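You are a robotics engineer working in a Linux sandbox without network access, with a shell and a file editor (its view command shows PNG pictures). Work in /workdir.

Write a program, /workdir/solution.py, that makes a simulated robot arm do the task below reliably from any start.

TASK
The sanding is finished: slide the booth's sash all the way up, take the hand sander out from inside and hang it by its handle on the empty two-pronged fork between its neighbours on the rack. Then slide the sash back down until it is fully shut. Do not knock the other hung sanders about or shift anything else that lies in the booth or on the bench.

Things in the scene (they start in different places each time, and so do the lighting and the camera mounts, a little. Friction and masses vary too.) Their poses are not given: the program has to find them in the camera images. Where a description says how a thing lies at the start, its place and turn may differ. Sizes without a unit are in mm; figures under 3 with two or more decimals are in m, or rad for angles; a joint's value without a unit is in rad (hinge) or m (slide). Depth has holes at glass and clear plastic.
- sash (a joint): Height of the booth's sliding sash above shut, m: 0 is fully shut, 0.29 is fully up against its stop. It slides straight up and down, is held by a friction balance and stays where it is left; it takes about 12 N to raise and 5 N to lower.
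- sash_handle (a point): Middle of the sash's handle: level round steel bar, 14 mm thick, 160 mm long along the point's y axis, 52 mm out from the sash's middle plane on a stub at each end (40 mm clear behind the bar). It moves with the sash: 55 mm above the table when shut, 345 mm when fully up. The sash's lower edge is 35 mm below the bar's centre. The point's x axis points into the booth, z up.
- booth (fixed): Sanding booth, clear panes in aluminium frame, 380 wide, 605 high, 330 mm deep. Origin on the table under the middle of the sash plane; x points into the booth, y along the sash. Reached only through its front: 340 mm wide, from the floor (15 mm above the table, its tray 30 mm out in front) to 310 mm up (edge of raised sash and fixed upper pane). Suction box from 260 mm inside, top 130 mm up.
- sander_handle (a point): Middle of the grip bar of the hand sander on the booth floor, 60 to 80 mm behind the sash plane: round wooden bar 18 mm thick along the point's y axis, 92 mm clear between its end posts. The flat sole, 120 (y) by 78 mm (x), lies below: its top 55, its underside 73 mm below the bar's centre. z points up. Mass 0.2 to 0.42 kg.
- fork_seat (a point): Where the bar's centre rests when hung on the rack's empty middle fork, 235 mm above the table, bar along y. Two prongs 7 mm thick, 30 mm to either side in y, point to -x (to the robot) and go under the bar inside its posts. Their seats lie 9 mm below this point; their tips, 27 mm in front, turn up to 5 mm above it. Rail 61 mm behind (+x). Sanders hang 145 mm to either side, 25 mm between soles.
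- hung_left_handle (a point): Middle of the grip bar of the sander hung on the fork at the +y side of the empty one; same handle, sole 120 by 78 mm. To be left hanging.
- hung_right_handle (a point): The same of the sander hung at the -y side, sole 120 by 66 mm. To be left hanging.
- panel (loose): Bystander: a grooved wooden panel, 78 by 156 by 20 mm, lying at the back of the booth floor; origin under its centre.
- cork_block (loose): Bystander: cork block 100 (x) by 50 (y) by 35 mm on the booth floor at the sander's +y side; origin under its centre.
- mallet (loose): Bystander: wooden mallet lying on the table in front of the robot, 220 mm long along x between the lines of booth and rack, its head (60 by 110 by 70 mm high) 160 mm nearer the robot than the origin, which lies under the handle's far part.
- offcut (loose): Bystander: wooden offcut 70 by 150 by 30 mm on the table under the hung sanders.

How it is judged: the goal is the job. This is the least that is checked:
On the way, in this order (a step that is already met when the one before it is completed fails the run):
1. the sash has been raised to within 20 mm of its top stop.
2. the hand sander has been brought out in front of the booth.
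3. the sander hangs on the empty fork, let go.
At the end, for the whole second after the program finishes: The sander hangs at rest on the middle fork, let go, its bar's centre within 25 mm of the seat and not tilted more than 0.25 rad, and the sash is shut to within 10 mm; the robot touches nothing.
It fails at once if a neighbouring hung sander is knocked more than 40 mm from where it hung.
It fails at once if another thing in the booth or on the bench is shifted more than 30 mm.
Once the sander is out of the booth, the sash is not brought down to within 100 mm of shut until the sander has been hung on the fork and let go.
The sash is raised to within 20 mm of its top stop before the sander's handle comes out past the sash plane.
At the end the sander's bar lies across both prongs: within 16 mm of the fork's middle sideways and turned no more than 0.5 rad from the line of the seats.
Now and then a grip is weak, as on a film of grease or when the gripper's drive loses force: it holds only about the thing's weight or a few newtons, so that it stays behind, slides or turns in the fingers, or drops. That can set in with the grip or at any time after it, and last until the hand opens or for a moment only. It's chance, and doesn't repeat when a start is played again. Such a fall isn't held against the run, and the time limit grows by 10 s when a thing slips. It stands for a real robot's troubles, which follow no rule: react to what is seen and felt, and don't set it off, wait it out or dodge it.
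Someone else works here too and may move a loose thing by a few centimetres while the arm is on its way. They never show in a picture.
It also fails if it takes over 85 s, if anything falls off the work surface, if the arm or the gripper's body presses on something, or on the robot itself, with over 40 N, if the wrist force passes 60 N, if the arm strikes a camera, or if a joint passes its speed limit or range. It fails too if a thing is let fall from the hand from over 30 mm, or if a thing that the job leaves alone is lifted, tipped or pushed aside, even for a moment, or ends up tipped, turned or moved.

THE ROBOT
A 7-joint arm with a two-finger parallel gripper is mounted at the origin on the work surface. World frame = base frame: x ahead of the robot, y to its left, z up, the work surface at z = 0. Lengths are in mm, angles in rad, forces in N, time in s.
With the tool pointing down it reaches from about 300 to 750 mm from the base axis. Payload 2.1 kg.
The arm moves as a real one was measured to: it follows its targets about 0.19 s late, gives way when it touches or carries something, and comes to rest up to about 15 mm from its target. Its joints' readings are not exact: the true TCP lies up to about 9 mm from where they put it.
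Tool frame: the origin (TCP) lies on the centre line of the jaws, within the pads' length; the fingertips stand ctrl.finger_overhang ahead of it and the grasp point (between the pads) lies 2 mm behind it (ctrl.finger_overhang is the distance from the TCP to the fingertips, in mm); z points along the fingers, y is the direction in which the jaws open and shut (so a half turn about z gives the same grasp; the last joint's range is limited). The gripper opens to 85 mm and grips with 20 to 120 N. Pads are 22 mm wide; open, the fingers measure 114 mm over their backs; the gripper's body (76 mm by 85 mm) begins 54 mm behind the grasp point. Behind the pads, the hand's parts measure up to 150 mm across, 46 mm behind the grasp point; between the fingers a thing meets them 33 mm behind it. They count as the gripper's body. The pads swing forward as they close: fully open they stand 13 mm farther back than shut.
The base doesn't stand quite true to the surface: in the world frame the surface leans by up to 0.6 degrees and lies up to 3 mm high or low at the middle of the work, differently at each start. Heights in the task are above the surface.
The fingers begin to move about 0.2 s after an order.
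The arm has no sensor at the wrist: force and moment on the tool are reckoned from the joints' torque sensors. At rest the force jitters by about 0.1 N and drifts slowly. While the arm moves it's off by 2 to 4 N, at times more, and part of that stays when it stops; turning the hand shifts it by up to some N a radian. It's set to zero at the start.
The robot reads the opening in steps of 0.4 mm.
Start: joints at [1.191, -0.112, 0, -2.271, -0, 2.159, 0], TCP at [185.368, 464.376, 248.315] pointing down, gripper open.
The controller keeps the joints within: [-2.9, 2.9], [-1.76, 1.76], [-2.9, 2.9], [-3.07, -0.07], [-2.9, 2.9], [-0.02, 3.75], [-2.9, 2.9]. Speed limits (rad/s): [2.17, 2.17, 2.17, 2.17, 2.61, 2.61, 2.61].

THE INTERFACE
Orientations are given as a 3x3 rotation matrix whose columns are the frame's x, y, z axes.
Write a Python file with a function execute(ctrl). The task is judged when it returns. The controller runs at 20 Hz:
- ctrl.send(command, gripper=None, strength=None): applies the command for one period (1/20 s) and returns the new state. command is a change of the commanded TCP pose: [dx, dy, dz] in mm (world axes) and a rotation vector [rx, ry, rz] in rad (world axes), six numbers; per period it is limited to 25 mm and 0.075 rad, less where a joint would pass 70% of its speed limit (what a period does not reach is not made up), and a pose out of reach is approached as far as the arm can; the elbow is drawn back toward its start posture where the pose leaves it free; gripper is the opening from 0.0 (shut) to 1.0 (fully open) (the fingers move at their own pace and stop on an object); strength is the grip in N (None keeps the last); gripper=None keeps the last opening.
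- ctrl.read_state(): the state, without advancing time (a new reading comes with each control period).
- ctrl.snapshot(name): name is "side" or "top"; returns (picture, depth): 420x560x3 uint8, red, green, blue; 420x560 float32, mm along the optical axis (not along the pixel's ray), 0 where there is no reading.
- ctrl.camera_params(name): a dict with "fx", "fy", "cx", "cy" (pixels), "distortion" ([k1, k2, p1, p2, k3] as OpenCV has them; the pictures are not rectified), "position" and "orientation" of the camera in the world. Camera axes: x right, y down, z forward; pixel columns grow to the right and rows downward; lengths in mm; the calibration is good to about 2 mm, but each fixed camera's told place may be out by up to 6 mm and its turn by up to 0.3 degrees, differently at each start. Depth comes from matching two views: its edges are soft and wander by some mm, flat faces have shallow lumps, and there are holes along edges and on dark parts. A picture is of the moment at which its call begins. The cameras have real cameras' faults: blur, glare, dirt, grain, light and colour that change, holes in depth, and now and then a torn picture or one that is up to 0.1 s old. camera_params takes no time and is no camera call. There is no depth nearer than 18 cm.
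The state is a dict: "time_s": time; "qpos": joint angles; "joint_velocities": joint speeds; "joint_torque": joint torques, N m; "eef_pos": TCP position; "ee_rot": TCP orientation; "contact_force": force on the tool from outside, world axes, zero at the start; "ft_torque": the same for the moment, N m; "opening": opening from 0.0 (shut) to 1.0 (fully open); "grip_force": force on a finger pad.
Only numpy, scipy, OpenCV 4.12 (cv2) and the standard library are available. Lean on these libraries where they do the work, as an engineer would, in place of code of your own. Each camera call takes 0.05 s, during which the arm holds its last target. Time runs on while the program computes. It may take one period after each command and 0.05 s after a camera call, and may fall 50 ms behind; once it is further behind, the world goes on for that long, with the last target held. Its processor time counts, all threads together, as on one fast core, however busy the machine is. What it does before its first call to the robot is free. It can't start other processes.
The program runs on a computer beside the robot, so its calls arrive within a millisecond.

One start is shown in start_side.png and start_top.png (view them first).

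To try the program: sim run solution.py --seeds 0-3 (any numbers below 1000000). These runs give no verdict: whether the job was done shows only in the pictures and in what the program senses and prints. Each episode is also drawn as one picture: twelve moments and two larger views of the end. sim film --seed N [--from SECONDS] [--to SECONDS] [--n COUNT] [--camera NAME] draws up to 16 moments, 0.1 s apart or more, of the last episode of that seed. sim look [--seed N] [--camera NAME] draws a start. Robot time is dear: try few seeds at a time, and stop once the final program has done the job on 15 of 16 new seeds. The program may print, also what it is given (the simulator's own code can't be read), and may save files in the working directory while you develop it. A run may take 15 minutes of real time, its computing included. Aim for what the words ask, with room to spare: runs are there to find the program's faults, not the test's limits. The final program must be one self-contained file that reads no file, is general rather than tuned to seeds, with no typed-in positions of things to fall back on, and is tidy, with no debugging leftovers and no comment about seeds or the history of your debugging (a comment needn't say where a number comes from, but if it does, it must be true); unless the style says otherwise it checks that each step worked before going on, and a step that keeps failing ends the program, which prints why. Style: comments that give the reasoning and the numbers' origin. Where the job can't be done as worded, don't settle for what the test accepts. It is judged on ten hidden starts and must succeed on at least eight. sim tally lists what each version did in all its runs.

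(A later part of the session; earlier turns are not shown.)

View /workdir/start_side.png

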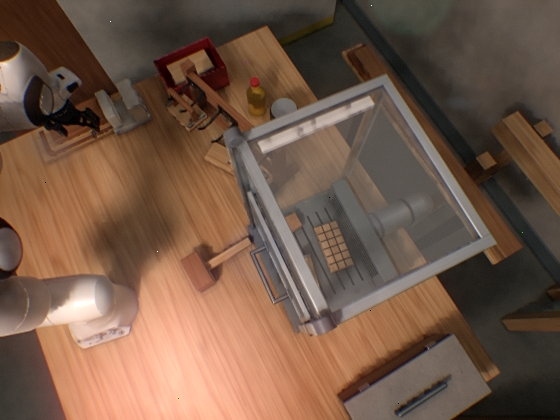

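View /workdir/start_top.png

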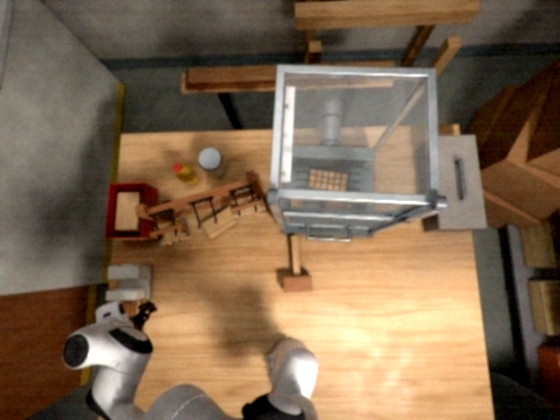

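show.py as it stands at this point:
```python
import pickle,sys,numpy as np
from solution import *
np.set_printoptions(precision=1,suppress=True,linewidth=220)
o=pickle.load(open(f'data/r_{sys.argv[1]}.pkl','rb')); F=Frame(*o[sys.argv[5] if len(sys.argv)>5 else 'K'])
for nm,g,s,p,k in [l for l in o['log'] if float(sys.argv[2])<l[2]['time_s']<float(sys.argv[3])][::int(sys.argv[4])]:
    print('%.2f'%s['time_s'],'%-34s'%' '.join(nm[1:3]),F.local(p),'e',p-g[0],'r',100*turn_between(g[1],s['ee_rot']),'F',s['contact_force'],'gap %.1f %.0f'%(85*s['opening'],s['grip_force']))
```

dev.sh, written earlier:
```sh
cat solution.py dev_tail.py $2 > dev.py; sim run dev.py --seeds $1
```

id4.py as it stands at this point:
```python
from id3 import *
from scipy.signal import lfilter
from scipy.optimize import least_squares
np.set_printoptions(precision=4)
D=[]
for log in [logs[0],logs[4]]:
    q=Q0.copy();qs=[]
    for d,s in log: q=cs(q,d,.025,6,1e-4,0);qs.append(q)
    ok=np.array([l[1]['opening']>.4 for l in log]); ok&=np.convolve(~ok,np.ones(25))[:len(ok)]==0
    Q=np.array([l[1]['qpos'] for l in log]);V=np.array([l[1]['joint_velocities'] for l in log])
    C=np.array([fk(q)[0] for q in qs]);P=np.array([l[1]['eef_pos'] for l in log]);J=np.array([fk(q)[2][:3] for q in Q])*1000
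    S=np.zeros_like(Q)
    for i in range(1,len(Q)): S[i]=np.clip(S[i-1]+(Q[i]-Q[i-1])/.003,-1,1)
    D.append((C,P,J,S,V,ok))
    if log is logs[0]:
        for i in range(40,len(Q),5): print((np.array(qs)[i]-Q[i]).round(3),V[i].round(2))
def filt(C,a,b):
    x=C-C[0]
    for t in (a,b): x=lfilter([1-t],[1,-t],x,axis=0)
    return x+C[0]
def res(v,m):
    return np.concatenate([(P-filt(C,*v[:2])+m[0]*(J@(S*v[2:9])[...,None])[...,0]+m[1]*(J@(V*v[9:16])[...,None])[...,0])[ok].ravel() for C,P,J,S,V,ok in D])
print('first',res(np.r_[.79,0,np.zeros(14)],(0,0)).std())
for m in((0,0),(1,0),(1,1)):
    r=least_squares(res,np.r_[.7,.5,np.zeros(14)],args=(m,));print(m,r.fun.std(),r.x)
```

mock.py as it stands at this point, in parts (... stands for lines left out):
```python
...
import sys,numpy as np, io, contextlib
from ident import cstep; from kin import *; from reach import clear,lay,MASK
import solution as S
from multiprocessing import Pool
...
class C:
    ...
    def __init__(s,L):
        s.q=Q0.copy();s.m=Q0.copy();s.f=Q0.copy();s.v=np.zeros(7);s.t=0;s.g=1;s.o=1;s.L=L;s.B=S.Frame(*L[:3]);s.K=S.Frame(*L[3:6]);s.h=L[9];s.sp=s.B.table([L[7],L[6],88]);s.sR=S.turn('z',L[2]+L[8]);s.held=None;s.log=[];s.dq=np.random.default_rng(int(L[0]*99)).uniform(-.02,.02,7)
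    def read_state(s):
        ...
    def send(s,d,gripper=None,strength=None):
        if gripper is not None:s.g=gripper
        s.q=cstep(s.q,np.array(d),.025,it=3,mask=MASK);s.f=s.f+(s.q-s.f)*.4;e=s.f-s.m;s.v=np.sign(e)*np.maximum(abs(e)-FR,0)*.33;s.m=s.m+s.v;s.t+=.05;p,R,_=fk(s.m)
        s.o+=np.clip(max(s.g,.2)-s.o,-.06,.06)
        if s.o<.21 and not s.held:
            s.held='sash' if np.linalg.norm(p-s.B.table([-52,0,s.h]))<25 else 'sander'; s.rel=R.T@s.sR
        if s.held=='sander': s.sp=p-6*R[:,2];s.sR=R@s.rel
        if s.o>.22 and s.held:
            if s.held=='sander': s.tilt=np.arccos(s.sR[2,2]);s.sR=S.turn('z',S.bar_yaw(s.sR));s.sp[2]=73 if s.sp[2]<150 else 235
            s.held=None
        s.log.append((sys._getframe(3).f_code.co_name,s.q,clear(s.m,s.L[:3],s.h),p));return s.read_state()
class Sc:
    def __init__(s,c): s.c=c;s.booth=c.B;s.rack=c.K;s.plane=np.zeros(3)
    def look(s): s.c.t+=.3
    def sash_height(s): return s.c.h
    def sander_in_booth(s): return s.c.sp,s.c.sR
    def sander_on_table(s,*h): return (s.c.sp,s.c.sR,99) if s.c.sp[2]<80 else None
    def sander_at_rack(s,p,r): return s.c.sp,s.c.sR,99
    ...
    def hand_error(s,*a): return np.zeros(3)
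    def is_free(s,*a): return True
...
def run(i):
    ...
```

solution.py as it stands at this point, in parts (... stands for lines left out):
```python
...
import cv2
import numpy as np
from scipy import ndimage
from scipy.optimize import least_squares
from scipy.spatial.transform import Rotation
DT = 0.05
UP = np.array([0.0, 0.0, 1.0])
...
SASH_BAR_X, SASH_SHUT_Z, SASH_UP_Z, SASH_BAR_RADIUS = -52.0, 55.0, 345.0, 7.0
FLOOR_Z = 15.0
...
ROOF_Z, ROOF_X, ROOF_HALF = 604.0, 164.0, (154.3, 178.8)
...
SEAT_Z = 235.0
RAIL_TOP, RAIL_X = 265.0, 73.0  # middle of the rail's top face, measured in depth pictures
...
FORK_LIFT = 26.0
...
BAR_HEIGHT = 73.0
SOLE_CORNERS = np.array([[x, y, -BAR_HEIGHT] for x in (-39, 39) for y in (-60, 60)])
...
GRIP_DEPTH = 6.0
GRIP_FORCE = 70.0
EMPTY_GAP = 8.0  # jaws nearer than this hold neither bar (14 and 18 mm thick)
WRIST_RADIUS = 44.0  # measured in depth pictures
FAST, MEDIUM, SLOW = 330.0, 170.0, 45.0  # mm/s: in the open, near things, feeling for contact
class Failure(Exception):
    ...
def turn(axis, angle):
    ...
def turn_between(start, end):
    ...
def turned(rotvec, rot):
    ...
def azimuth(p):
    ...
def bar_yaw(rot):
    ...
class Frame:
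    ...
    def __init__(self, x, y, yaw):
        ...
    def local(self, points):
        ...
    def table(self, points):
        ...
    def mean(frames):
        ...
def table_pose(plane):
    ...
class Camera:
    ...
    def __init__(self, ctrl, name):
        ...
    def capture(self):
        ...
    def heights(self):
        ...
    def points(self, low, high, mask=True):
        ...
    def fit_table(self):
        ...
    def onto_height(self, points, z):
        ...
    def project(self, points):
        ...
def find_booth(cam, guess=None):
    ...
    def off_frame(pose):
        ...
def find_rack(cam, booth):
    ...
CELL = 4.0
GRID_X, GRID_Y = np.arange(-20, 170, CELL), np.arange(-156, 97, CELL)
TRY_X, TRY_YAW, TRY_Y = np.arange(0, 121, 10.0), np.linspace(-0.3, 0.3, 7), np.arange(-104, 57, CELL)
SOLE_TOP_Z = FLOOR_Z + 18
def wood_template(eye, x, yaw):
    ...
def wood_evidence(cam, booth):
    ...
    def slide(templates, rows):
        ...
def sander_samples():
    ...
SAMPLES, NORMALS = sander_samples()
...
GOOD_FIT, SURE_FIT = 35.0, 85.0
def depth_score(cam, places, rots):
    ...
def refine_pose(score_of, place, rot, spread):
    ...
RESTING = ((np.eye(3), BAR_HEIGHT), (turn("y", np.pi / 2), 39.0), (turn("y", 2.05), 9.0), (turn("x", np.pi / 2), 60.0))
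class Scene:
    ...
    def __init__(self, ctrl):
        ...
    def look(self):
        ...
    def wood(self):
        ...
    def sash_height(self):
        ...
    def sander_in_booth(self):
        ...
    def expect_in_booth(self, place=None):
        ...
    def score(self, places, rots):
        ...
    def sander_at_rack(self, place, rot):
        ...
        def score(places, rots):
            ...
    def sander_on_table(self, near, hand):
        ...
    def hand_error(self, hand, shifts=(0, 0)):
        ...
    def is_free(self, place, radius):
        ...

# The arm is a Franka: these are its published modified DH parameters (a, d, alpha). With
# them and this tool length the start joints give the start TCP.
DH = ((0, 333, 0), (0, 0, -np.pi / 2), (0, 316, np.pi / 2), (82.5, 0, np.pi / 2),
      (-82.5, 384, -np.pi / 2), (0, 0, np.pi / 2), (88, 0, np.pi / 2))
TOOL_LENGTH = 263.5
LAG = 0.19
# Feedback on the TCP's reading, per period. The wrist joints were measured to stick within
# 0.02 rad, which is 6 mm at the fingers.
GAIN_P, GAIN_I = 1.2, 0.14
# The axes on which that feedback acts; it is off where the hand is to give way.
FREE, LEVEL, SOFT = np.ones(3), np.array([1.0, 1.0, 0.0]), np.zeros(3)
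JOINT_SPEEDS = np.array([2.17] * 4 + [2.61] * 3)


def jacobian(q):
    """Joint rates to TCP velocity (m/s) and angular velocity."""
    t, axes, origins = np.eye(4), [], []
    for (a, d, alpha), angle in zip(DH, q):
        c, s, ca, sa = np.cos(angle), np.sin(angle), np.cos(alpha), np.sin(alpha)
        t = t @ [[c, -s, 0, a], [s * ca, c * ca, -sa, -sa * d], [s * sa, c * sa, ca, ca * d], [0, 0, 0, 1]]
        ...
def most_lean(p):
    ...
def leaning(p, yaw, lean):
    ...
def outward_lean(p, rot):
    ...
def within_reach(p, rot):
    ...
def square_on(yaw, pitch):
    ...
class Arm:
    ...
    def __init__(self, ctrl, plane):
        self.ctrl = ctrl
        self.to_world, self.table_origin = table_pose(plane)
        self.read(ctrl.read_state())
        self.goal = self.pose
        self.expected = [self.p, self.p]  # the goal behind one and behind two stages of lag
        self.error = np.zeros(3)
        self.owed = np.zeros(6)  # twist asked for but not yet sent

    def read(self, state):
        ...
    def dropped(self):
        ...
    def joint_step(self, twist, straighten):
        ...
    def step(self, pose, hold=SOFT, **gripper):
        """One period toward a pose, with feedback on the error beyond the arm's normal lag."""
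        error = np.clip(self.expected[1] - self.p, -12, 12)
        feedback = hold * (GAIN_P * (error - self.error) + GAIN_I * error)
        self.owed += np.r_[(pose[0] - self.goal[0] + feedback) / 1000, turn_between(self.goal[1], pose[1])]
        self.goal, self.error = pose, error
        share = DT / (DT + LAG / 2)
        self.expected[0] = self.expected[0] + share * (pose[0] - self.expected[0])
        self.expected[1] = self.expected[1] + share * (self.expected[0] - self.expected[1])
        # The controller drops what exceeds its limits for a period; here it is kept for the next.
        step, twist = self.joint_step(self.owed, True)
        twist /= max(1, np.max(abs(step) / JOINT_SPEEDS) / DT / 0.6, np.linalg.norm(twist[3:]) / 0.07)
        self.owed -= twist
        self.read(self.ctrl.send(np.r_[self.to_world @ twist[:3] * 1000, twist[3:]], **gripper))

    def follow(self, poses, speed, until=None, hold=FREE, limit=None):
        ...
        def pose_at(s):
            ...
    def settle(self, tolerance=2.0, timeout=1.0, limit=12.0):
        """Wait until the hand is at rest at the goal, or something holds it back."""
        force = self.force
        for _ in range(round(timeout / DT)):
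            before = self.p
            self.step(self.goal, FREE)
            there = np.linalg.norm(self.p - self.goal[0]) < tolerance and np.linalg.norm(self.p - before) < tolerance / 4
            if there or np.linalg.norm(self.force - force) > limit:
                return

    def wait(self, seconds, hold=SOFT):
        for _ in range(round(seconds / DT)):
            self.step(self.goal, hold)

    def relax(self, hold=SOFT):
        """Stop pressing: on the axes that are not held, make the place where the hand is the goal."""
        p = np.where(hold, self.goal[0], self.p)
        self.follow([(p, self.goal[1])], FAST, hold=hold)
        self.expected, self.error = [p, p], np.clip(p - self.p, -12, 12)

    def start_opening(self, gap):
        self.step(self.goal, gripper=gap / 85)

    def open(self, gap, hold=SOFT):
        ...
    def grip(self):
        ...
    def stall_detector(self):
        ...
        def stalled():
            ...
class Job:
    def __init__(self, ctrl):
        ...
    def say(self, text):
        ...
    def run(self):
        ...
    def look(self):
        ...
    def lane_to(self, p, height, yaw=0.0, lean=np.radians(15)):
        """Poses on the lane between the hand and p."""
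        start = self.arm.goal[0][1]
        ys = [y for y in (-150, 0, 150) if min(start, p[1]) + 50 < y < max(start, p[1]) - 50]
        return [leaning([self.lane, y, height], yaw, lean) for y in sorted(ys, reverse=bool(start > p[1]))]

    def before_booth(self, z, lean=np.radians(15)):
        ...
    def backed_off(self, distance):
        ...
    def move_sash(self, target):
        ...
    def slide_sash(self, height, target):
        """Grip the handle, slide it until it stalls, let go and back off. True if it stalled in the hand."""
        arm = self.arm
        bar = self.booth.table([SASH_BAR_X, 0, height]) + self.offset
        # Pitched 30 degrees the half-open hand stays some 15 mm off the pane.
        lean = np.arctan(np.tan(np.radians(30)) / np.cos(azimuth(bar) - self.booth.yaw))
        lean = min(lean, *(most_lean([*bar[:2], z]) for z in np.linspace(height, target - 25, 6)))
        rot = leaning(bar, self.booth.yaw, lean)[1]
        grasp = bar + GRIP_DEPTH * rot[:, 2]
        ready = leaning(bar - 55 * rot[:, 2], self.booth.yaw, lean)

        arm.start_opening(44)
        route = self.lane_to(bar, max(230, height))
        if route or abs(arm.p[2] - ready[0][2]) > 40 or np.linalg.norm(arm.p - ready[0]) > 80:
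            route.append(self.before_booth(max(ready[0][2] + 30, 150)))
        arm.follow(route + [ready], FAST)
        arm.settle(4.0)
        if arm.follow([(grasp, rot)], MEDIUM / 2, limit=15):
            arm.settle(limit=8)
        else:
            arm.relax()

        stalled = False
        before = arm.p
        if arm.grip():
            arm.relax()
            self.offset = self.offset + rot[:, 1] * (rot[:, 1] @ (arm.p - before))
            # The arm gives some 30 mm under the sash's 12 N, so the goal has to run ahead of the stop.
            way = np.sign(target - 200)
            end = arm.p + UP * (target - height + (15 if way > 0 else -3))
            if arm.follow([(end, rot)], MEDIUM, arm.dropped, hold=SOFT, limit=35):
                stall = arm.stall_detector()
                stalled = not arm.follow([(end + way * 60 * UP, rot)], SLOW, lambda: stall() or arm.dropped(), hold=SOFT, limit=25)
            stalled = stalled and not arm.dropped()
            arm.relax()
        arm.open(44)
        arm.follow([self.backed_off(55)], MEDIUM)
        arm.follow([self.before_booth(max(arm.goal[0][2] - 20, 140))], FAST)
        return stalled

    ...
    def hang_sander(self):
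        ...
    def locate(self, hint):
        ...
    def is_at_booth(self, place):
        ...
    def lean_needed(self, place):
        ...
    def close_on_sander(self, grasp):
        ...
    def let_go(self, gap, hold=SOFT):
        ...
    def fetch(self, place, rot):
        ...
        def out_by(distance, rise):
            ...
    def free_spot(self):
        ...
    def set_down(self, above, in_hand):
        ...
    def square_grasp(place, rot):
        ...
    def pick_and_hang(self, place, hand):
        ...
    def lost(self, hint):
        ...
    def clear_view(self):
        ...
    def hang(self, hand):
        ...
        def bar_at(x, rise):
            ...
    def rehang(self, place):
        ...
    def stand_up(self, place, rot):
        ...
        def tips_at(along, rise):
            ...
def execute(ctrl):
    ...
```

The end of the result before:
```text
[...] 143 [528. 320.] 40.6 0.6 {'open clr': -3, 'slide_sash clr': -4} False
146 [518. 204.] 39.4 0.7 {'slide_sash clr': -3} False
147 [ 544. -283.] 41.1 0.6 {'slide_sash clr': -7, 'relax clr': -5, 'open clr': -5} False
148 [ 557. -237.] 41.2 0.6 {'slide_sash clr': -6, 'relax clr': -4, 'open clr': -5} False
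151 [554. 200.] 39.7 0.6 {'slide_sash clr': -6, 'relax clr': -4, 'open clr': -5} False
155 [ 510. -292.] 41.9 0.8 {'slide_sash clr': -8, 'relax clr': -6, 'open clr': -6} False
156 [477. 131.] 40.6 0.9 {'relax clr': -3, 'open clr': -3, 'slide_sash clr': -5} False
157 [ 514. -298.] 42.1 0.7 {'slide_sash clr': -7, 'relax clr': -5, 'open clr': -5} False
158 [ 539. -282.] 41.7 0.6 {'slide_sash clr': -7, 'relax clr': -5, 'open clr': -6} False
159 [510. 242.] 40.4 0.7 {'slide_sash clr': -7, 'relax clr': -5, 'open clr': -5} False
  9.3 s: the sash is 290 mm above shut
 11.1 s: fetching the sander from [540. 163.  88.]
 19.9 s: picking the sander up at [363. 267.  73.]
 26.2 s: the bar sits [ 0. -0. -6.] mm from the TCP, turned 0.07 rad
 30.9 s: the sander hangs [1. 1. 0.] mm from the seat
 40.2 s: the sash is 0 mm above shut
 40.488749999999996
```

```bash
cd /workdir; cat > ed.py <<'E'
s=open('solution.py').read()
def rep(a,b):
    global s
    assert s.count(a)==1,(a,s.count(a))
    s=s.replace(a,b)
def between(a,b,new):
    global s
    i=s.index(a); j=s.index(b,i); s=s[:i]+new+s[j:]
def save(): open('solution.py','w').write(s)
E
python3 - <<'E'
exec(open('ed.py').read())
rep("        self.owed = np.zeros(6)  # twist asked for but not yet sent\n","        self.owed = np.zeros(3)  # travel asked for but not yet sent, m\n        self.sent_rot = self.rot  # the controller's target orientation\n")
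rep("        self.owed += np.r_[(pose[0] - self.goal[0] + feedback) / 1000, turn_between(self.goal[1], pose[1])]\n","        self.owed += (pose[0] - self.goal[0] + feedback) / 1000\n")
rep("self.joint_step(self.owed, True)","self.joint_step(np.r_[self.owed, turn_between(self.sent_rot, pose[1])], True)")
rep("        self.owed -= twist\n","        self.owed -= twist[:3]\n        self.sent_rot = turned(twist[3:], self.sent_rot)\n")
rep('''            before = self.p
            self.step(self.goal, FREE)
''','''            before, askew = self.p, turn_between(self.sent_rot, self.rot)
            if np.linalg.norm(self.state["joint_velocities"]) < 0.15 and np.linalg.norm(askew) > 0.04:
                self.sent_rot = turned(0.1 * askew, self.sent_rot)  # more than friction explains
            self.step(self.goal, FREE)
''')
rep("        return [leaning([self.lane, y, height], yaw, lean) for y in sorted(ys, reverse=bool(start > p[1]))]",
"        lean = min(lean, most_lean([self.lane, 0, height]) - 0.08)  # spare, for moving fast\n        return [leaning([self.lane, y, height], yaw, lean) for y in sorted(ys, reverse=bool(start > p[1]))]")
save()
E
sed -i 's/else -3/else -12/' mock.py; OMP_NUM_THREADS=1 python3 mock.py 160; bash dev.sh 1-4 | grep -v drawn
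```

```text
0 [470. 183.] 40.2 0.6 {'close_on_sander clr': 0, 'fetch clr': 0} False
12 [489. 315.] 41.0 0.8 {'close_on_sander clr': 1, 'fetch clr': 1} False
60 [ 472. -135.] 41.5 0.6 {'close_on_sander clr': 3, 'fetch clr': 2} False
80 [470. 134.] 40.8 0.9 {'close_on_sander clr': 3, 'fetch clr': 3} False
  9.3 s: the sash is 290 mm above shut
 11.1 s: fetching the sander from [540. 163.  88.]
 19.9 s: picking the sander up at [363. 267.  73.]
 26.2 s: the bar sits [ 0.  0. -6.] mm from the TCP, turned 0.06 rad
 31.0 s: the sander hangs [0. 1. 0.] mm from the seat
 40.2 s: the sash is 0 mm above shut
 40.454375000000006
seed 1: ran (51.11 s, 0.51 s of it while the program computed)
  peaks (forces smoothed over 0.04 s; joint_speed as a share of its limit): {'wrist_N': 24.94, 'joint_speed': 0.62}
  printed:
    booth [ 566.67 -136.31    0.  ] rack [479.73 318.23   0.  ]
     12.7 s: the sash is 290 mm above shut
     14.6 s: fetching the sander from [ 638. -148.   88.]
           table fit (array([ 454.47, -269.15,   74.36]), array([0.02, 0.02, 3.  ]), 81)
     24.5 s: picking the sander up at [ 454. -269.   74.]
           rack fit [-99.35  13.29 258.85] [-0.04  0.03  0.03] 55
     32.2 s: the bar sits [ 0.  1. -5.] mm from the TCP, turned 0.06 rad
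           rack fit [ -0.91  -6.71 233.34] [0.   0.01 0.  ] 136
     38.7 s: the sander hangs [-1. -7. -2.] mm from the seat
     49.8 s: the sash is -2 mm above shut
    offset [9.42 0.68 5.45] qmin [-0.62 -0.87 -0.42 -2.95 -0.29  2.05 -0.  ] qmax [ 1.19  0.53  0.93 -2.2   0.4   3.61  2.52]
    file 5667
seed 2: stopped at 95.01 s: out of time (95.01 s, 0.07 s of it while the program computed)
  peaks (forces smoothed over 0.04 s; joint_speed as a share of its limit): {'wrist_N': 45.85, 'joint_speed': 0.72}
  printed:
    booth [472.32 216.61   0.  ] rack [ 476.57 -263.99    0.  ]
     11.6 s: the sash is 291 mm above shut
     13.3 s: fetching the sander from [539. 168.  88.]
     18.1 s: the sander is not in the hand
           table fit None
     21.8 s: fetching the sander from [539. 168.  88.]
           table fit (array([361.56, 258.66,  72.4 ]), array([-0.  ,  0.02,  0.34]), 104)
     31.3 s: picking the sander up at [362. 259.  72.]
           rack fit [-82.09   5.74 268.32] [-0.04  0.06  0.01] 86
     38.7 s: the bar sits [-9. -0. -8.] mm from the TCP, turned 0.07 rad
     40.4 s: the sander met something on the way in
           table fit (array([368.18, 266.97,  73.66]), array([ 0.  , -0.01, -0.06]), 111)
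     48.2 s: picking the sander up at [368. 267.  74.]
           rack fit [-78.11   8.77 268.13] [-0.04 -0.08  0.07] 50
     55.8 s: the bar sits [-10.   2.  -5.] mm from the TCP, turned 0.11 rad
     57.6 s: the sander met something on the way in
           table fit (array([377.98, 273.11,  72.56]), array([-0.  , -0.02, -0.02]), 98)
     64.7 s: picking the sander up at [378. 273.  73.]
           rack fit [-81.14   4.95 268.63] [-0.04 -0.04  0.04] 59
     72.4 s: the bar sits [-12.   2.  -5.] mm from the TCP, turned 0.07 rad
     74.2 s: the sander met something on the way in
           table fit (array([387.09, 263.44,  72.27]), array([ 0.01,  0.02, -0.  ]), 105)
     81.2 s: picking the sander up at [387. 263.  72.]
           rack fit [-80.72  11.5  269.42] [-0.04 -0.03  0.06] 60
     88.7 s: the bar sits [-17.   2.  -6.] mm from the TCP, turned 0.08 rad
     88.7 s: that grip will not do for the fork
seed 3: ran (52.56 s, 0.36 s of it while the program computed)
  peaks (forces smoothed over 0.04 s; joint_speed as a share of its limit): {'wrist_N': 26.93, 'joint_speed': 0.7}
  printed:
    booth [ 538.63 -155.8     0.  ] rack [492.23 318.9    0.  ]
     13.6 s: the sash is 284 mm above shut
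     15.3 s: fetching the sander from [ 609. -175.   88.]
           table fit (array([ 414.08, -259.62,   72.38]), array([-0.  ,  0.02,  2.97]), 83)
     25.5 s: picking the sander up at [ 414. -260.   72.]
           rack fit [-79.97  -9.4  264.77] [-0.04  0.02  0.01] 102
     33.3 s: the bar sits [ 7.  3. -4.] mm from the TCP, turned 0.04 rad
           rack fit [ -1.12   7.2  233.8 ] [-0.01  0.04 -0.04] 135
     39.9 s: the sander hangs [-1.  7. -1.] mm from the seat
     51.3 s: the sash is -2 mm above shut
    offset [4.15 0.05 2.39] qmin [-0.68 -0.83 -0.4  -2.96 -0.37  2.02 -0.  ] qmax [ 1.19  0.49  1.   -2.16  0.5   3.64  2.45]
    file 5386
seed 4: ran (50.11 s, 0.06 s of it while the program computed)
  peaks (forces smoothed over 0.04 s; joint_speed as a share of its limit): {'wrist_N': 25.38, 'joint_speed': 0.7}
  printed:
    booth [512.9  263.57   0.  ] rack [ 546.87 -285.34    0.  ]
     12.1 s: the sash is 287 mm above shut
     13.8 s: fetching the sander from [592. 234.  88.]
           table fit (array([380.73, 232.36,  72.35]), array([-0.02,  0.01,  0.25]), 102)
     23.0 s: picking the sander up at [381. 232.  72.]
           rack fit [-91.53  -4.09 262.01] [-0.07  0.05 -0.04] 51
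     30.4 s: the bar sits [-6.  0.  0.] mm from the TCP, turned 0.10 rad
           rack fit [ -1.13  -5.94 233.49] [-0.   -0.   -0.02] 143
     37.0 s: the sander hangs [-1. -6. -2.] mm from the seat
     48.8 s: the sash is -1 mm above shut
    offset [ 7.53 -0.51  4.36] qmin [-0.55 -0.77 -1.03 -2.98 -0.65  2.03 -0.  ] qmax [ 1.19  0.52  0.44 -2.05  0.32  3.69  2.39]
    file 5129
4 run
```

```bash
cd /workdir; python3 show.py 5386 30 38.5 2; python3 show.py 5386 7 13 3 B
```

```text
30.01 follow:592 pick_and_hang:917       [ -54.9 -579.5  153.8] e [ 34.1 -69.8 -12.7] r [ 3.7 -2.8 -5.7] F [-0.2 -7.9 -0.8] gap 16.0 68
30.11 follow:592 pick_and_hang:917       [ -63.1 -555.2  173.8] e [ 37.3 -76.3   4.5] r [ 1.5 -2.7 -8.2] F [-1.1 -5.2  0.2] gap 16.0 68
30.21 follow:592 pick_and_hang:917       [ -79.  -514.2  172.6] e [ 25.3 -67.4   2.6] r [-0.6  0.  -4.6] F [-0.6 -1.7 -4.2] gap 16.0 68
30.31 follow:592 pick_and_hang:917       [-100.7 -472.4  160.9] e [  4.4 -58.3  -9.1] r [-2.7  3.  -0.6] F [-3.6 -0.7 -6.7] gap 16.0 68
30.41 follow:592 pick_and_hang:917       [-116.9 -446.1  154.1] e [-11.4 -64.6 -15.9] r [-3.8  4.4  0.3] F [-5.6 -3.6 -7.3] gap 16.0 68
30.51 follow:592 pick_and_hang:917       [-117.7 -429.4  160.1] e [-11.8 -81.   -9.9] r [-4.5  4.2 -0.1] F [-4.1 -5.4 -5.8] gap 16.0 68
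30.61 follow:592 pick_and_hang:917       [-107.9 -407.6  173. ] e [ -1.7 -92.4   3. ] r [-4.8  2.9 -0.6] F [-1.4 -7.1 -3.5] gap 16.0 68
30.71 follow:592 pick_and_hang:917       [ -97.7 -370.3  181.4] e [  9.2 -88.2  11.4] r [-4.8  1.6 -0.4] F [ 1.3 -4.2 -1.2] gap 16.0 68
30.81 follow:592 pick_and_hang:917       [ -98.4 -320.9  177.9] e [  9.4 -71.9   7.9] r [-4.2  2.5  0.6] F [-0.2 -1.3 -3.9] gap 16.0 68
30.91 follow:592 pick_and_hang:917       [-112.5 -276.9  167. ] e [ -3.9 -60.5  -3. ] r [-4.3  4.   1.8] F [-3.6 -0.2 -6.7] gap 16.0 68
31.01 follow:592 pick_and_hang:917       [-124.9 -252.8  160.9] e [-15.8 -69.3  -9.1] r [-5.1  3.4  2.1] F [-5.3 -2.8 -7. ] gap 16.0 68
31.11 follow:592 pick_and_hang:917       [-122.  -238.8  165.8] e [-15.  -88.1  -4.2] r [-3.8  2.2  1.4] F [-2.  -7.2 -5.5] gap 16.0 68
31.21 follow:592 pick_and_hang:917       [-110.9 -218.4  177.4] e [  -7.1 -100.8    7.4] r [-1.1  1.7  0.8] F [ 0.3 -6.5 -2.9] gap 16.0 68
31.31 follow:592 pick_and_hang:917       [-102.8 -182.   184.6] e [ -1.9 -97.4  14.6] r [0.3 2.5 1.1] F [ 0.6 -4.4 -2. ] gap 16.0 68
31.41 follow:592 pick_and_hang:917       [-104.2 -137.3  180.3] e [ -6.  -85.4  10.3] r [0.3 3.2 2.4] F [-1.7 -2.4 -3.9] gap 16.0 68
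31.51 follow:592 pick_and_hang:917       [-113.9  -94.1  169.1] e [-18.  -69.5  -0.9] r [-0.4  4.   3.8] F [-3.9 -0.4 -7. ] gap 16.0 68
31.61 follow:592 pick_and_hang:917       [-120.5  -60.5  161.5] e [-26.  -54.   -8.5] r [-0.9  3.9  4.4] F [-4.9 -1.9 -7.3] gap 16.0 68
31.71 follow:592 pick_and_hang:917       [-112.5  -37.4  165.3] e [-18.1 -37.   -4.7] r [-0.5  2.5  3.6] F [-2.5 -2.8 -4.8] gap 16.0 68
31.81 follow:592 hang:939                [-97.7 -23.2 174.9] e [ -3.9 -23.1  -1. ] r [-0.4  1.2  2.4] F [-0.8 -2.4 -2.9] gap 16.0 68
31.91 follow:592 hang:939                [-85.5 -14.9 180.7] e [  6.5 -15.   -9.1] r [0.1 0.8 1.4] F [ 0.6 -2.4 -4.5] gap 16.0 68
32.01 follow:592 hang:939                [-85.   -9.2 177.8] e [  4.1  -9.3 -33.9] r [0.6 2.2 0.8] F [-1.4 -2.  -5.8] gap 16.0 68
32.11 follow:592 hang:939                [-93.2  -5.2 175.3] e [ -7.5  -5.1 -61.4] r [-0.2  3.7  0.4] F [-3.2 -3.7 -7.9] gap 16.0 68
32.21 follow:592 hang:939                [-98.4  -2.7 184.2] e [-14.8  -2.4 -68.1] r [-1.6  4.3 -0.7] F [-4.9 -3.  -8.1] gap 16.0 68
32.31 settle:604 look:674                [-91.2  -1.6 211.5] e [ -8.   -1.4 -43.8] r [-1.9  3.2 -1.1] F [-3.  -4.5 -4.3] gap 16.0 68
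32.41 settle:604 look:674                [-75.8  -0.6 247. ] e [ 7.4 -0.7 -8.3] r [-1.1  1.4 -1.2] F [ 0.5 -4.1 -0.2] gap 16.0 68
32.51 settle:604 look:674                [-67.6  -0.  269.4] e [15.6 -0.3 14.1] r [-0.4  0.6 -1.1] F [-0.1 -4.2 -0.3] gap 16.0 68
32.61 settle:604 look:674                [-75.2   0.6 266.5] e [ 8.1  0.4 11.2] r [-1.5  2.3  0.1] F [-2.7 -3.8 -4.9] gap 16.0 68
32.71 settle:604 look:674                [-89.8   0.2 252.2] e [-6.5  0.3 -3.1] r [-2.3  3.7  0.7] F [-2.9 -2.7 -5.8] gap 16.0 68
32.81 settle:604 look:674                [-97.9  -1.5 243.1] e [-14.7  -1.2 -12.2] r [-2.3  4.1  0.5] F [-4.1 -3.5 -6.6] gap 16.0 68
32.91 settle:604 look:674                [-91.9  -3.5 247.6] e [-8.8 -3.3 -7.6] r [-1.1  2.6 -0.4] F [-1.7 -3.4 -4.3] gap 16.0 68
33.31 wait:611 look:676                  [-78.7  -3.6 260.1] e [ 4.5 -3.7  4.9] r [0.3 2.4 0.6] F [-1.7 -2.7 -5.3] gap 16.0 68
33.41 follow:592 hang:961                [-77.9   5.4 261.1] e [0.1 2.5 5.2] r [0.3 2.6 0.7] F [-1.9 -3.3 -4.8] gap 16.0 68
33.51 follow:592 hang:961                [-77.9   4.4 260.5] e [-11.7  -4.9   3.1] r [0.2 2.8 0.3] F [-3.5 -3.2 -6.1] gap 16.0 68
33.61 settle:604 hang:962                [-75.3  -0.2 260. ] e [-13.2 -11.7   2.1] r [-0.3  2.4  0.3] F [-3.  -3.9 -5.2] gap 16.0 68
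33.71 settle:604 hang:962                [-68.9  -2.2 260.8] e [ -6.8 -13.8   3. ] r [-0.7  1.6  0.4] F [-1.3 -4.3 -5.3] gap 16.0 68
33.81 settle:604 hang:962                [-62.    3.5 262.1] e [ 0.2 -8.2  4.2] r [-0.3  1.2  0.5] F [-0.6 -3.1 -4.2] gap 16.0 68
33.91 settle:604 hang:962                [-59.4  13.1 261.1] e [2.9 1.3 3.2] r [0.2 1.7 0.7] F [-1.3 -1.9 -4.3] gap 16.0 68
34.01 settle:604 hang:962                [-61.5  18.2 257.4] e [ 0.9  6.5 -0.4] r [0.3 2.5 0.8] F [-3.  -1.5 -5.7] gap 16.0 68
34.11 settle:604 hang:962                [-62.1  16.6 255.6] e [ 0.3  4.9 -2.2] r [0.5 2.7 0.1] F [-1.9 -3.5 -4.8] gap 16.0 68
34.21 settle:604 hang:962                [-58.8  12.1 256.2] e [ 3.5  0.4 -1.6] r [ 0.7  2.7 -0.8] F [-0.8 -3.7 -4.7] gap 16.0 68
34.31 settle:604 hang:962                [-55.9   8.7 257.5] e [ 6.3 -3.1 -0.4] r [ 0.9  2.7 -1. ] F [-0.6 -4.1 -5.1] gap 16.0 68
34.41 settle:604 hang:962                [-57.3   9.9 258. ] e [ 4.9 -1.9  0.1] r [ 0.8  2.9 -0.2] F [-2.1 -3.4 -5.1] gap 16.0 68
34.51 settle:604 hang:962                [-61.9  14.7 257.9] e [0.4 3.  0.1] r [0.8 3.1 0.6] F [-1.5 -2.5 -5.8] gap 16.0 68
34.61 follow:592 hang:963                [-65.2  18.1 258. ] e [-4.8  6.5  0.2] r [0.9 3.2 0.9] F [-2.1 -2.1 -5.6] gap 16.0 68
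34.71 follow:592 hang:963                [-63.5  16.2 258.5] e [-13.2   4.7   0.7] r [0.9 3.  0.1] F [-2.2 -3.1 -4.7] gap 16.0 68
34.81 follow:592 hang:963                [-57.8   9.5 259.2] e [-24.1  -1.8   1.4] r [ 0.6  2.7 -0.9] F [-1.6 -3.3 -4.6] gap 16.0 68
34.91 follow:592 hang:963                [-50.7   2.5 260.1] e [-34.1  -8.6   2.3] r [ 0.3  2.  -1.3] F [-3.2 -5.6 -5.1] gap 16.0 68
35.01 follow:592 hang:963                [-40.6   2.4 262. ] e [-39.6  -8.6   4.2] r [ 0.2  1.2 -0.7] F [-4.2 -4.7 -4.9] gap 16.0 68
35.11 settle:604 hang:964                [-26.3   8.9 263.9] e [-29.   -2.3   6.1] r [0.5 0.7 0.1] F [-2.6 -2.7 -3.7] gap 16.0 68
35.21 settle:604 hang:964                [ -9.3  15.2 262.9] e [-11.9   3.7   5.1] r [ 0.9  1.  -0.2] F [-0.2 -2.6 -3.6] gap 16.0 68
35.31 settle:604 hang:964                [  3.2  14.7 256.6] e [ 0.5  3.  -1.3] r [ 0.7  2.2 -1.2] F [-0.6 -3.3 -4.5] gap 16.0 68
35.41 settle:604 hang:964                [  6.4   9.7 249.4] e [ 3.7 -2.1 -8.4] r [ 0.3  2.8 -1.6] F [-1.7 -4.7 -5.3] gap 16.0 68
35.51 settle:604 hang:964                [  5.2   9.6 249.5] e [ 2.5 -2.1 -8.3] r [ 0.1  2.6 -1. ] F [-2.2 -3.9 -6.5] gap 16.0 68
35.61 settle:604 hang:964                [  1.6  13.7 255. ] e [-1.1  2.  -2.8] r [-0.2  2.1 -0.1] F [-2.  -3.6 -5.3] gap 16.0 68
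35.71 settle:604 hang:964                [ -0.6  17.2 261.8] e [-3.2  5.6  3.9] r [-0.2  1.5  0.1] F [-2.  -2.9 -2.4] gap 16.0 68
35.81 settle:604 hang:964                [  0.8  15.8 264. ] e [-1.8  4.2  6.1] r [-0.3  1.5 -0.6] F [-1.2 -1.9 -4.4] gap 16.0 68
35.91 settle:604 hang:964                [  3.8   9.4 261.5] e [ 1.1 -2.3  3.6] r [-0.7  2.1 -1.4] F [-1.6 -3.7 -4.9] gap 16.0 68
36.01 settle:604 hang:964                [  5.3   4.3 257.3] e [ 2.4 -7.4 -0.5] r [-1.   2.7 -1.6] F [-0.9 -4.2 -5.7] gap 16.0 68
36.11 follow:592 hang:972                [  3.5   6.2 255. ] e [ 0.7 -5.5 -0.9] r [-1.1  2.8 -0.6] F [-1.6 -4.4 -5.3] gap 16.0 68
36.21 follow:592 hang:972                [ -0.6  13.  255.5] e [-3.3  1.3  4.1] r [-0.9  2.6  0.4] F [-3.5 -2.4 -4.6] gap 16.0 68
36.31 follow:592 hang:972                [ -2.7  17.7 256.8] e [-5.3  6.1  9.9] r [-0.9  2.5  0.6] F [-3.5 -1.9 -4.8] gap 16.0 68
36.41 follow:592 hang:972                [ -0.8  14.9 256.2] e [-3.5  3.3 13.9] r [-1.   2.7 -0.5] F [-2.4 -2.6 -3.8] gap 16.0 68
36.51 follow:592 hang:972                [  4.    7.5 254. ] e [ 1.2 -4.2 16.2] r [-1.3  3.1 -1.6] F [-1.3 -4.1 -5.1] gap 16.0 68
36.61 follow:592 hang:972                [  6.6   3.3 250.2] e [ 3.7 -8.5 16.9] r [-1.4  3.6 -1.7] F [-0.4 -5.4 -4.2] gap 16.0 68
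36.71 follow:592 hang:972                [  4.2   7.3 245.4] e [ 1.4 -4.5 16.6] r [-1.5  4.  -0.7] F [-1.6 -3.8 -5.7] gap 16.0 68
36.81 follow:592 hang:972                [ -1.1  15.5 240.4] e [-3.7  3.8 16.1] r [-1.5  4.2 -0. ] F [-3.  -1.7 -4.8] gap 16.0 68
36.91 follow:592 hang:972                [ -3.1  18.6 236.4] e [-5.7  7.  16.5] r [-1.6  4.2 -0.1] F [-3.5 -2.3 -3.6] gap 16.0 69
37.01 wait:611 hang:973                  [  1.1  14.1 232.8] e [-1.6  2.5 15. ] r [-0.9  3.6 -1. ] F [-3.9 -1.6  0.7] gap 16.0 69
37.11 wait:611 hang:973                  [  6.1  11.2 232.5] e [ 3.4 -0.6 14.7] r [-0.4  3.1 -1.4] F [-1.9 -2.9  1. ] gap 16.0 69
37.21 follow:592 relax:616               [  7.1  10.7 232.5] e [ 4.4 -1.1 12.7] r [-0.6  2.9 -1.2] F [-0.  -4.4  1.2] gap 16.0 69
37.31 follow:592 relax:616               [  7.1  10.8 232.5] e [ 4.4 -1.   2.7] r [-0.9  2.8 -0.9] F [ 0.5 -5.4  1.2] gap 16.0 69
37.41 start_opening:620 open:623         [  7.1  10.9 232.8] e [ 4.4 -0.9  0.3] r [-0.9  2.6 -0.8] F [-0.4 -4.1 -3.2] gap 16.0 69
37.51 open:627 let_go:831                [  6.   12.7 233.4] e [3.3 0.9 0.9] r [-0.9  2.6 -0.2] F [-0.8 -3.  -4.2] gap 16.0 69
37.61 open:627 let_go:831                [  3.7  15.6 233.2] e [1.  3.9 0.7] r [-0.9  2.6  0.3] F [-1.7 -3.2 -2.3] gap 22.1 0
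37.71 open:627 let_go:831                [  3.2  16.5 234.6] e [0.6 4.8 2.1] r [-0.7  2.1  0.1] F [-2.8 -3.6 -2. ] gap 36.6 0
37.81 follow:592 hang:975                [  5.3  14.3 237.8] e [3.2 2.5 3.4] r [-0.6  1.7 -0.5] F [-2.2 -3.3 -0.6] gap 43.8 0
37.91 follow:592 hang:975                [  7.2  10.8 240. ] e [ 8. -1. -4.] r [-0.6  1.5 -0.9] F [-2.2 -2.8 -1.3] gap 43.8 0
38.01 follow:592 hang:975                [  6.1   9.8 240.6] e [ 11.7  -2.1 -19.2] r [-0.6  1.4 -0.5] F [-2.4 -3.8 -2.3] gap 43.8 0
38.11 follow:592 hang:975                [  2.5  13.2 243.5] e [ 13.    1.3 -31.7] r [-0.7  1.1  0.4] F [-1.6 -2.9 -3.2] gap 43.8 0
38.21 follow:592 hang:975                [ -3.3  15.9 253.2] e [  8.8   4.  -27.1] r [-1.1  0.9  0.4] F [-1.5 -3.5 -2.9] gap 43.8 0
38.31 follow:592 hang:976                [ -9.4  14.9 270.8] e [  8.5   3.6 -10.8] r [-2.2  0.2 -0.5] F [-2.4 -2.4 -1.1] gap 43.8 0
38.41 follow:592 hang:976                [-12.2  11.9 288.7] e [19.2  2.   3.9] r [-4.1 -1.  -1.4] F [-2.2 -3.5  1.9] gap 43.8 0
7.01 grip:635 slide_sash:735            [-46.1   7.8  55.8] e [ 2.8  8.8 -0.3] r [-0.   3.   1.4] F [-3.  -3.6 -1.6] gap 23.3 0
7.16 grip:635 slide_sash:735            [-42.4   7.8  58.3] e [6.5 8.8 2.2] r [-0.2  2.2  1.5] F [-4.2 -3.6  1.4] gap 12.2 68
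7.31 follow:592 relax:616               [-42.4   7.8  58.3] e [5.4 7.3 1.8] r [-0.2  2.2  1.5] F [-4.3 -3.6  1.7] gap 12.2 68
7.46 follow:592 relax:616               [-42.4   7.8  58.3] e [ 0.   0.1 -0. ] r [-0.2  2.2  1.3] F [-5.  -6.2  0.9] gap 12.2 68
7.61 follow:592 slide_sash:741          [-42.3   8.   58.4] e [  0.1   0.2 -11.9] r [-0.1  2.1  0.2] F [-3.8 -8.9 -2.1] gap 12.2 68
7.76 follow:592 slide_sash:741          [-42.2   7.9  58.6] e [  0.2   0.1 -36.7] r [-0.3  2.5 -0. ] F [  0.5  -9.  -12.1] gap 12.2 68
7.91 follow:592 slide_sash:741          [-42.1   7.6  60.2] e [  0.3  -0.2 -60.7] r [-0.2  4.8 -0.1] F [ -1.1  -7.9 -15.9] gap 12.2 68
8.06 follow:592 slide_sash:741          [-42.    7.2  72. ] e [  0.3  -0.6 -74.3] r [-0.3  6.8 -0.1] F [ -4.5  -4.4 -16. ] gap 12.2 69
8.21 follow:592 slide_sash:741          [-42.2   6.6  93.5] e [  0.2  -1.3 -78.3] r [-1.   7.4  0. ] F [ -6.9  -7.2 -15.6] gap 12.2 68
8.36 follow:592 slide_sash:741          [-42.3   6.3 115.3] e [  0.1  -1.6 -82. ] r [0.  7.  0.8] F [ -4.6  -6.  -15.1] gap 12.2 68
8.51 follow:592 slide_sash:741          [-42.4   6.  135.2] e [  0.   -1.8 -87.7] r [3.  6.6 2. ] F [ -6.1  -6.4 -16.4] gap 12.2 68
8.66 follow:592 slide_sash:741          [-42.4   5.9 156. ] e [ -0.   -1.9 -92.3] r [5.6 5.9 3.5] F [ -3.   -6.9 -15.7] gap 12.2 68
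8.81 follow:592 slide_sash:741          [-42.9   5.9 176.1] e [ -0.5  -1.9 -97.7] r [6.3 5.6 4.1] F [ -3.3  -9.  -15.9] gap 12.2 68
8.96 follow:592 slide_sash:741          [-43.    5.9 199.4] e [ -0.6  -2.  -99.9] r [5.3 6.4 3.2] F [ -4.4 -10.  -17.1] gap 12.2 68
9.11 follow:592 slide_sash:741          [-43.2   5.7 228.4] e [ -0.8  -2.3 -96.5] r [2.6 7.6 1.5] F [ -3.7  -9.9 -16.6] gap 12.2 69
9.26 follow:592 slide_sash:741          [-43.4   5.3 257.9] e [ -1.   -2.6 -92.3] r [0.9 7.8 0.5] F [ -4.8 -10.3 -15.8] gap 12.2 69
9.41 follow:592 slide_sash:743          [-43.6   5.  284.5] e [ -1.2  -3.  -74.6] r [0.4 7.8 0.3] F [ -3.7 -10.1 -15.4] gap 12.2 69
9.56 follow:592 slide_sash:743          [-43.7   4.7 305.3] e [ -1.4  -3.2 -60.5] r [0.  7.1 0.1] F [ -3.3 -10.2 -13.5] gap 12.2 69
9.71 follow:592 slide_sash:743          [-43.8   4.6 315.7] e [ -1.4  -3.3 -56.9] r [-0.2  6.8  0.1] F [ -4.3  -9.7 -13.1] gap 12.2 69
9.86 follow:592 slide_sash:743          [-43.8   4.6 321.5] e [ -1.4  -3.4 -57.9] r [-0.3  6.9  0. ] F [ -5.   -9.1 -14.5] gap 12.2 69
10.01 follow:592 slide_sash:743          [-43.9   4.5 327.1] e [ -1.5  -3.5 -59. ] r [-0.4  7.  -0. ] F [ -4.7  -8.7 -13.3] gap 12.2 69
10.16 follow:592 slide_sash:743          [-43.9   4.4 333.4] e [ -1.5  -3.6 -59.5] r [-0.5  7.1 -0.1] F [ -4.5  -9.4 -13.4] gap 12.2 69
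10.31 follow:592 slide_sash:743          [-44.    4.3 340. ] e [ -1.6  -3.6 -59.6] r [-0.6  7.2 -0.1] F [ -5.6  -9.1 -14.6] gap 12.2 69
10.46 follow:592 slide_sash:743          [-44.    4.3 343.3] e [ -1.6  -3.7 -63. ] r [-0.6  7.5 -0.2] F [  1.  -11.2 -23. ] gap 11.8 71
10.61 follow:592 slide_sash:743          [-44.    4.2 343.4] e [ -1.6  -3.7 -69.7] r [-0.6  8.1 -0.2] F [  2.6 -11.  -26.2] gap 11.8 71
10.76 follow:592 relax:616               [-44.    4.2 343.4] e [ -1.3  -3.1 -57.7] r [-0.5  8.9 -0.2] F [  1.1 -10.7 -25.6] gap 11.8 71
10.91 follow:592 relax:616               [-44.    4.2 343.2] e [ -0.7  -1.5 -28. ] r [-0.5  9.  -0.2] F [ -1.   -9.4 -17.2] gap 11.8 72
11.06 follow:592 relax:616               [-44.2   4.2 342.6] e [-0.2 -0.1 -2.7] r [-0.8  8.1 -0.2] F [-14.1  -4.8   2.4] gap 11.8 74
11.21 open:627 slide_sash:746            [-44.2   4.3 341.1] e [-0.2  0.1 -2.3] r [-1.4  5.5 -0.1] F [-10.4  -5.5   3.5] gap 11.8 74
11.36 open:627 slide_sash:746            [-44.1   4.4 336.5] e [-0.1  0.2 -6.9] r [-1.7  4.2  0. ] F [-3.1 -3.8 -1.4] gap 17.9 0
11.51 open:627 slide_sash:746            [-40.7   7.6 334.7] e [ 3.2  3.4 -8.7] r [-1.9  3.6  0.4] F [-2.4 -3.1 -2.1] gap 40.0 0
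11.66 follow:592 slide_sash:747          [-38.8  10.1 332.8] e [ 11.1   4.  -20.8] r [-1.9  3.6  0.5] F [-2.2 -3.1 -1.3] gap 43.8 0
11.81 follow:592 slide_sash:747          [-39.1   9.1 335.5] e [ 23.2  -0.9 -39.5] r [-2.   2.7  0. ] F [-1.8 -3.8 -3.3] gap 43.8 0
11.96 follow:592 slide_sash:747          [-46.4   8.6 351. ] e [ 24.8  -4.4 -39.4] r [-1.8  2.9 -0.8] F [-0.7 -3.3 -2.2] gap 43.8 0
12.11 follow:592 slide_sash:748          [-62.9  11.8 378.5] e [16.6  0.5 -9.3] r [-2.6 -1.5 -1.9] F [-1.7 -2.9  0.1] gap 43.8 0
12.26 follow:592 slide_sash:748          [-76.4  14.7 394.9] e [24.1  7.8 13.7] r [-4.5 -9.2 -2.5] F [-2.1 -3.6  2.1] gap 43.8 0
12.41 follow:592 slide_sash:748          [-88.7  14.2 378.4] e [37.2 12.8  5.2] r [ -5.4 -11.6  -2.4] F [-1.4 -3.1 -1.7] gap 43.8 0
12.56 follow:592 slide_sash:748          [-115.6    5.8  357.7] e [ 19.3   6.1 -12.7] r [-3.6 -4.  -2.1] F [-1.6 -3.8 -3.6] gap 43.8 0
12.71 settle:604 look:674                [-132.    -2.4  367. ] e [ 3.  -2.4 -3.4] r [-2.8 -0.2 -1.9] F [-2.9 -5.  -0.9] gap 43.8 0
12.86 settle:604 look:674                [-128.7   -0.3  380.5] e [ 6.3 -0.3 10.1] r [-3.2 -0.2 -1.1] F [-1.8 -2.5  0.5] gap 43.8 0
```

```bash
cd /workdir; cat > id5.py <<'E'
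exec(open('id4.py').read().split('def filt')[0].replace("if log is logs[0]:","if 0:"))
def filt(C,d,a,b):
    x=C-C[0]; n=int(d); fr=d-n; x=lfilter([0]*n+[1-fr,fr],[1],x,axis=0)
    for t in (a,b): x=lfilter([1-t],[1,-t],x,axis=0)
    return x+C[0]
for d in (0,.5,1,1.5,2,2.5,3):
    f=lambda v:np.concatenate([(P-filt(C,d,*v[:2])+(J@(S*v[2:9])[...,None])[...,0])[ok].ravel() for C,P,J,S,V,ok in D])
    r=least_squares(f,np.r_[.6,.1,np.zeros(7)]);print(d,r.fun.std().round(2),r.x)
log=logs[4]
c=np.cumsum([l[0][:3] for l in log],0);p=np.array([l[1]['eef_pos'] for l in log])-log[0][1]['eef_pos']
print(np.c_[c,p][:14].round(1))
log=logs[0];c=np.cumsum([l[0][:3] for l in log],0);p=np.array([l[1]['eef_pos'] for l in log])-log[0][1]['eef_pos']
print(np.c_[c,p][:34].round(1))
E
OMP_NUM_THREADS=1 python3 id5.py
```

```text
0 3.66 [0.6492 0.6492 0.0012 0.0038 0.0009 0.0053 0.0164 0.0124 0.    ]
0.5 3.53 [0.6157 0.6157 0.0012 0.0039 0.0008 0.0052 0.0148 0.0122 0.    ]
1 3.41 [0.5753 0.5753 0.0012 0.004  0.0007 0.0051 0.0129 0.012  0.    ]
1.5 3.34 [0.525  0.525  0.0013 0.004  0.0006 0.005  0.0117 0.0118 0.    ]
2 3.27 [0.4616 0.4616 0.0013 0.0041 0.0006 0.0049 0.0102 0.0115 0.    ]
2.5 3.25 [0.378  0.3779 0.0013 0.0041 0.0005 0.0049 0.0093 0.0114 0.    ]
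3 3.23 [0.264  0.264  0.0013 0.0042 0.0005 0.0048 0.0083 0.0112 0.    ]
[[  1.2  -1.3   0.3   0.    0.    0. ]
 [  3.1  -3.6   0.7   0.1  -0.   -0. ]
 [  5.8  -6.7   1.3   0.4  -0.2   0. ]
 [  9.3 -10.6   2.    1.4  -0.5   0. ]
 [ 13.4 -15.3   2.9   3.1  -1.2   0. ]
 [ 18.2 -20.7   3.9   5.6  -2.5   0.1]
 [ 23.5 -26.8   5.    9.1  -4.6   0.2]
 [ 29.4 -33.5   6.3  13.4  -7.8   0.4]
 [ 35.7 -40.7   7.6  18.5 -12.1   0.8]
 [ 42.5 -48.4   9.1  24.2 -17.3   1.5]
 [ 49.5 -56.5  10.6  30.6 -23.5   2.5]
 [ 56.8 -64.8  12.1  37.3 -30.4   3.8]
 [ 64.3 -73.3  13.7  44.4 -37.9   5.3]
 [ 71.8 -81.9  15.4  51.7 -45.9   7.1]]
[[ -0.7   1.5   1.1   0.    0.    0. ]
 [ -2.    4.6   3.4  -0.    0.   -0. ]
 [ -4.1   9.2   6.8  -0.    0.    0. ]
 [ -6.8  15.4  11.4   0.1   0.5   0.2]
 [-10.3  23.2  17.3   0.5   2.6   1. ]
 [-14.6  32.7  24.4   0.5   6.6   2.7]
 [-19.6  43.7  32.7  -0.3  12.6   5.8]
 [-25.5  56.2  42.3  -2.   20.6  10.2]
 [-31.6  69.1  52.1  -4.8  30.5  16.3]
 [-37.8  81.8  62.   -8.8  42.2  24. ]
 [-43.9  94.5  71.8 -13.9  55.   33.2]
 [-50.1 106.9  81.6 -20.   68.5  43.5]
 [-56.1 119.1  91.1 -26.7  81.9  54.4]
 [-62.  131.2 100.5 -33.7  94.9  65.5]
 [-67.5 142.4 109.1 -40.8 107.5  76.5]
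 [-72.  151.8 116.4 -47.7 119.5  87.3]
 [-75.7 159.5 122.1 -54.3 130.9  97.4]
 [-78.5 165.2 126.4 -60.4 140.7 106.7]
 [-80.3 169.1 129.2 -66.  148.8 114.9]
 [-80.5 169.7 129.4 -70.6 155.3 121.8]
 [-80.5 169.7 129.4 -74.2 160.3 127. ]
 [-80.5 169.7 129.4 -76.6 163.5 130.1]
 [-80.5 169.7 129.4 -77.9 165.3 131.4]
 [-80.5 169.7 129.4 -78.3 166.2 131.7]
 [-80.5 169.7 129.4 -78.3 166.6 131.7]
 [-80.5 169.7 129.4 -78.2 166.9 131.6]
 [-80.5 169.7 129.4 -78.2 167.  131.5]
 [-80.5 169.7 129.4 -78.1 167.1 131.5]
 [-80.5 169.7 129.4 -78.1 167.1 131.5]
 [-80.5 169.7 129.4 -78.  167.1 131.6]
 [-80.5 169.7 129.4 -77.8 167.1 131.6]
 [-80.5 169.7 127.4 -77.6 167.1 131.6]
 [-80.5 169.7 123.4 -77.6 167.1 131.6]
 [-80.5 169.7 117.4 -77.5 167.1 131.4]]
```

```bash
cd /workdir; python3 - <<'E'
exec(open('ed.py').read())
between("# Feedback on the TCP","# The axes on which",'''# Feedback on the TCP's reading, per period. The wrist joints were measured to stick within
# 0.02 rad, which is 6 mm at the fingers. (A proportional gain of 1.2 makes the arm swing.)
GAIN_P, GAIN_I = 0.35, 0.15
# Where the hand should be by now, as weights on the latest goals: two periods of delay and
# two stages of lag, fitted to the arm's recorded moves.
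RESPONSE = np.r_[0, 0, np.arange(1, 13) * 0.46 ** np.arange(12)]
RESPONSE /= RESPONSE.sum()
''')
rep("        self.expected = [self.p, self.p]  # the goal behind one and behind two stages of lag\n","        self.trail = np.tile(self.p, (len(RESPONSE), 1))  # the latest goals, newest first\n")
rep("self.expected[1] - self.p","RESPONSE @ self.trail - self.p")
between("        share = DT / (DT + LAG / 2)","        # The controller drops","        self.trail = np.vstack([pose[0], self.trail[:-1]])\n")
rep("self.expected, self.error = [p, p], np.clip(p - self.p, -12, 12)","self.trail[:], self.error = p, np.clip(p - self.p, -12, 12)")
rep('''    def relax(self, hold=SOFT):
        """Stop pressing: on the axes that are not held, make the place where the hand is the goal."""
        p = np.where(hold, self.goal[0], self.p)
''','''    def relax(self, hold=SOFT, keep=0.0):
        """Stop pressing: on the axes that are not held, make the place where the hand is (plus keep) the goal."""
        p = np.where(hold, self.goal[0], self.p) + keep
''')
rep('''            stalled = stalled and not arm.dropped()
            arm.relax()
''','''            stalled = stalled and not arm.dropped()
            arm.relax(keep=way * 10 * UP)  # a few N stay on, lest the hand drag the sash off its stop
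''')
save()
s=open('mock.py').read()
s=s.replace("s.f=s.f+(s.q-s.f)*.4;","s.dl=s.dl[1:]+[s.q];s.f=s.f+(s.dl[0]-s.f)*.54;").replace("0)*.33;","0)*.54;").replace("s.f=Q0.copy();","s.f=Q0.copy();s.dl=[Q0]*3;")
open('mock.py','w').write(s)
E
cat > m3.py <<'E'
from mock import *
np.set_printoptions(precision=1,suppress=True)
def run(a):
    i,S.GAIN_P,S.GAIN_I=a;E=[]
    g=S.Arm.grip;l=S.Job.let_go
    def g2(s): E.append(np.linalg.norm(s.p-s.goal[0]));return g(s)
    def l2(s,*a): E.append(np.linalg.norm((s.arm.p-s.arm.goal[0])[:2]));return l(s,*a)
    S.Arm.grip=g2;S.Job.let_go=l2;c=C(lay(i))
    with contextlib.redirect_stdout(io.StringIO()): S.execute(c)
    S.Arm.grip=g;S.Job.let_go=l
    return (E+[0]*6)[:6]+[c.t]
for kp,ki in((0,.1),(.3,.1),(.35,.15),(.5,.15),(.5,.2),(.7,.15),(1.2,.14)):
    with Pool(4) as pl: R=np.array(pl.map(run,[(i,kp,ki) for i in range(24)]))
    print(kp,ki,R.mean(0),R.max(0))
E
OMP_NUM_THREADS=1 python3 m3.py
```

```text
0 0.1 [ 1.7  1.3  1.6  1.2  1.4  1.  40.9] [ 6.1  4.9  4.3  2.   1.7  2.4 42.1]
0.3 0.1 [ 1.3  1.5  1.1  1.5  1.3  1.  39.8] [ 3.8  5.2  2.8  2.   1.5  2.  41. ]
0.35 0.15 [ 0.8  1.3  0.9  1.   0.4  0.5 39.7] [ 2.   4.4  2.5  1.5  0.5  1.2 40.8]
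0.5 0.15 [ 0.7  1.1  0.9  1.   0.5  0.5 39.4] [ 2.   2.9  3.2  1.8  0.6  1.3 40.6]
0.5 0.2 [ 0.7  1.3  1.   0.6  0.5  0.6 39.7] [ 2.   2.6  2.1  1.7  1.2  1.4 41.1]
0.7 0.15 [ 0.7  1.1  0.9  1.2  0.7  0.6 39.5] [ 1.9  2.7  2.3  2.   0.8  1.9 40.9]
1.2 0.14 [ 1.   3.6  0.8  1.2  1.   0.7 41.2] [ 2.  13.4  1.8  2.5  1.3  2.  42.8]
```

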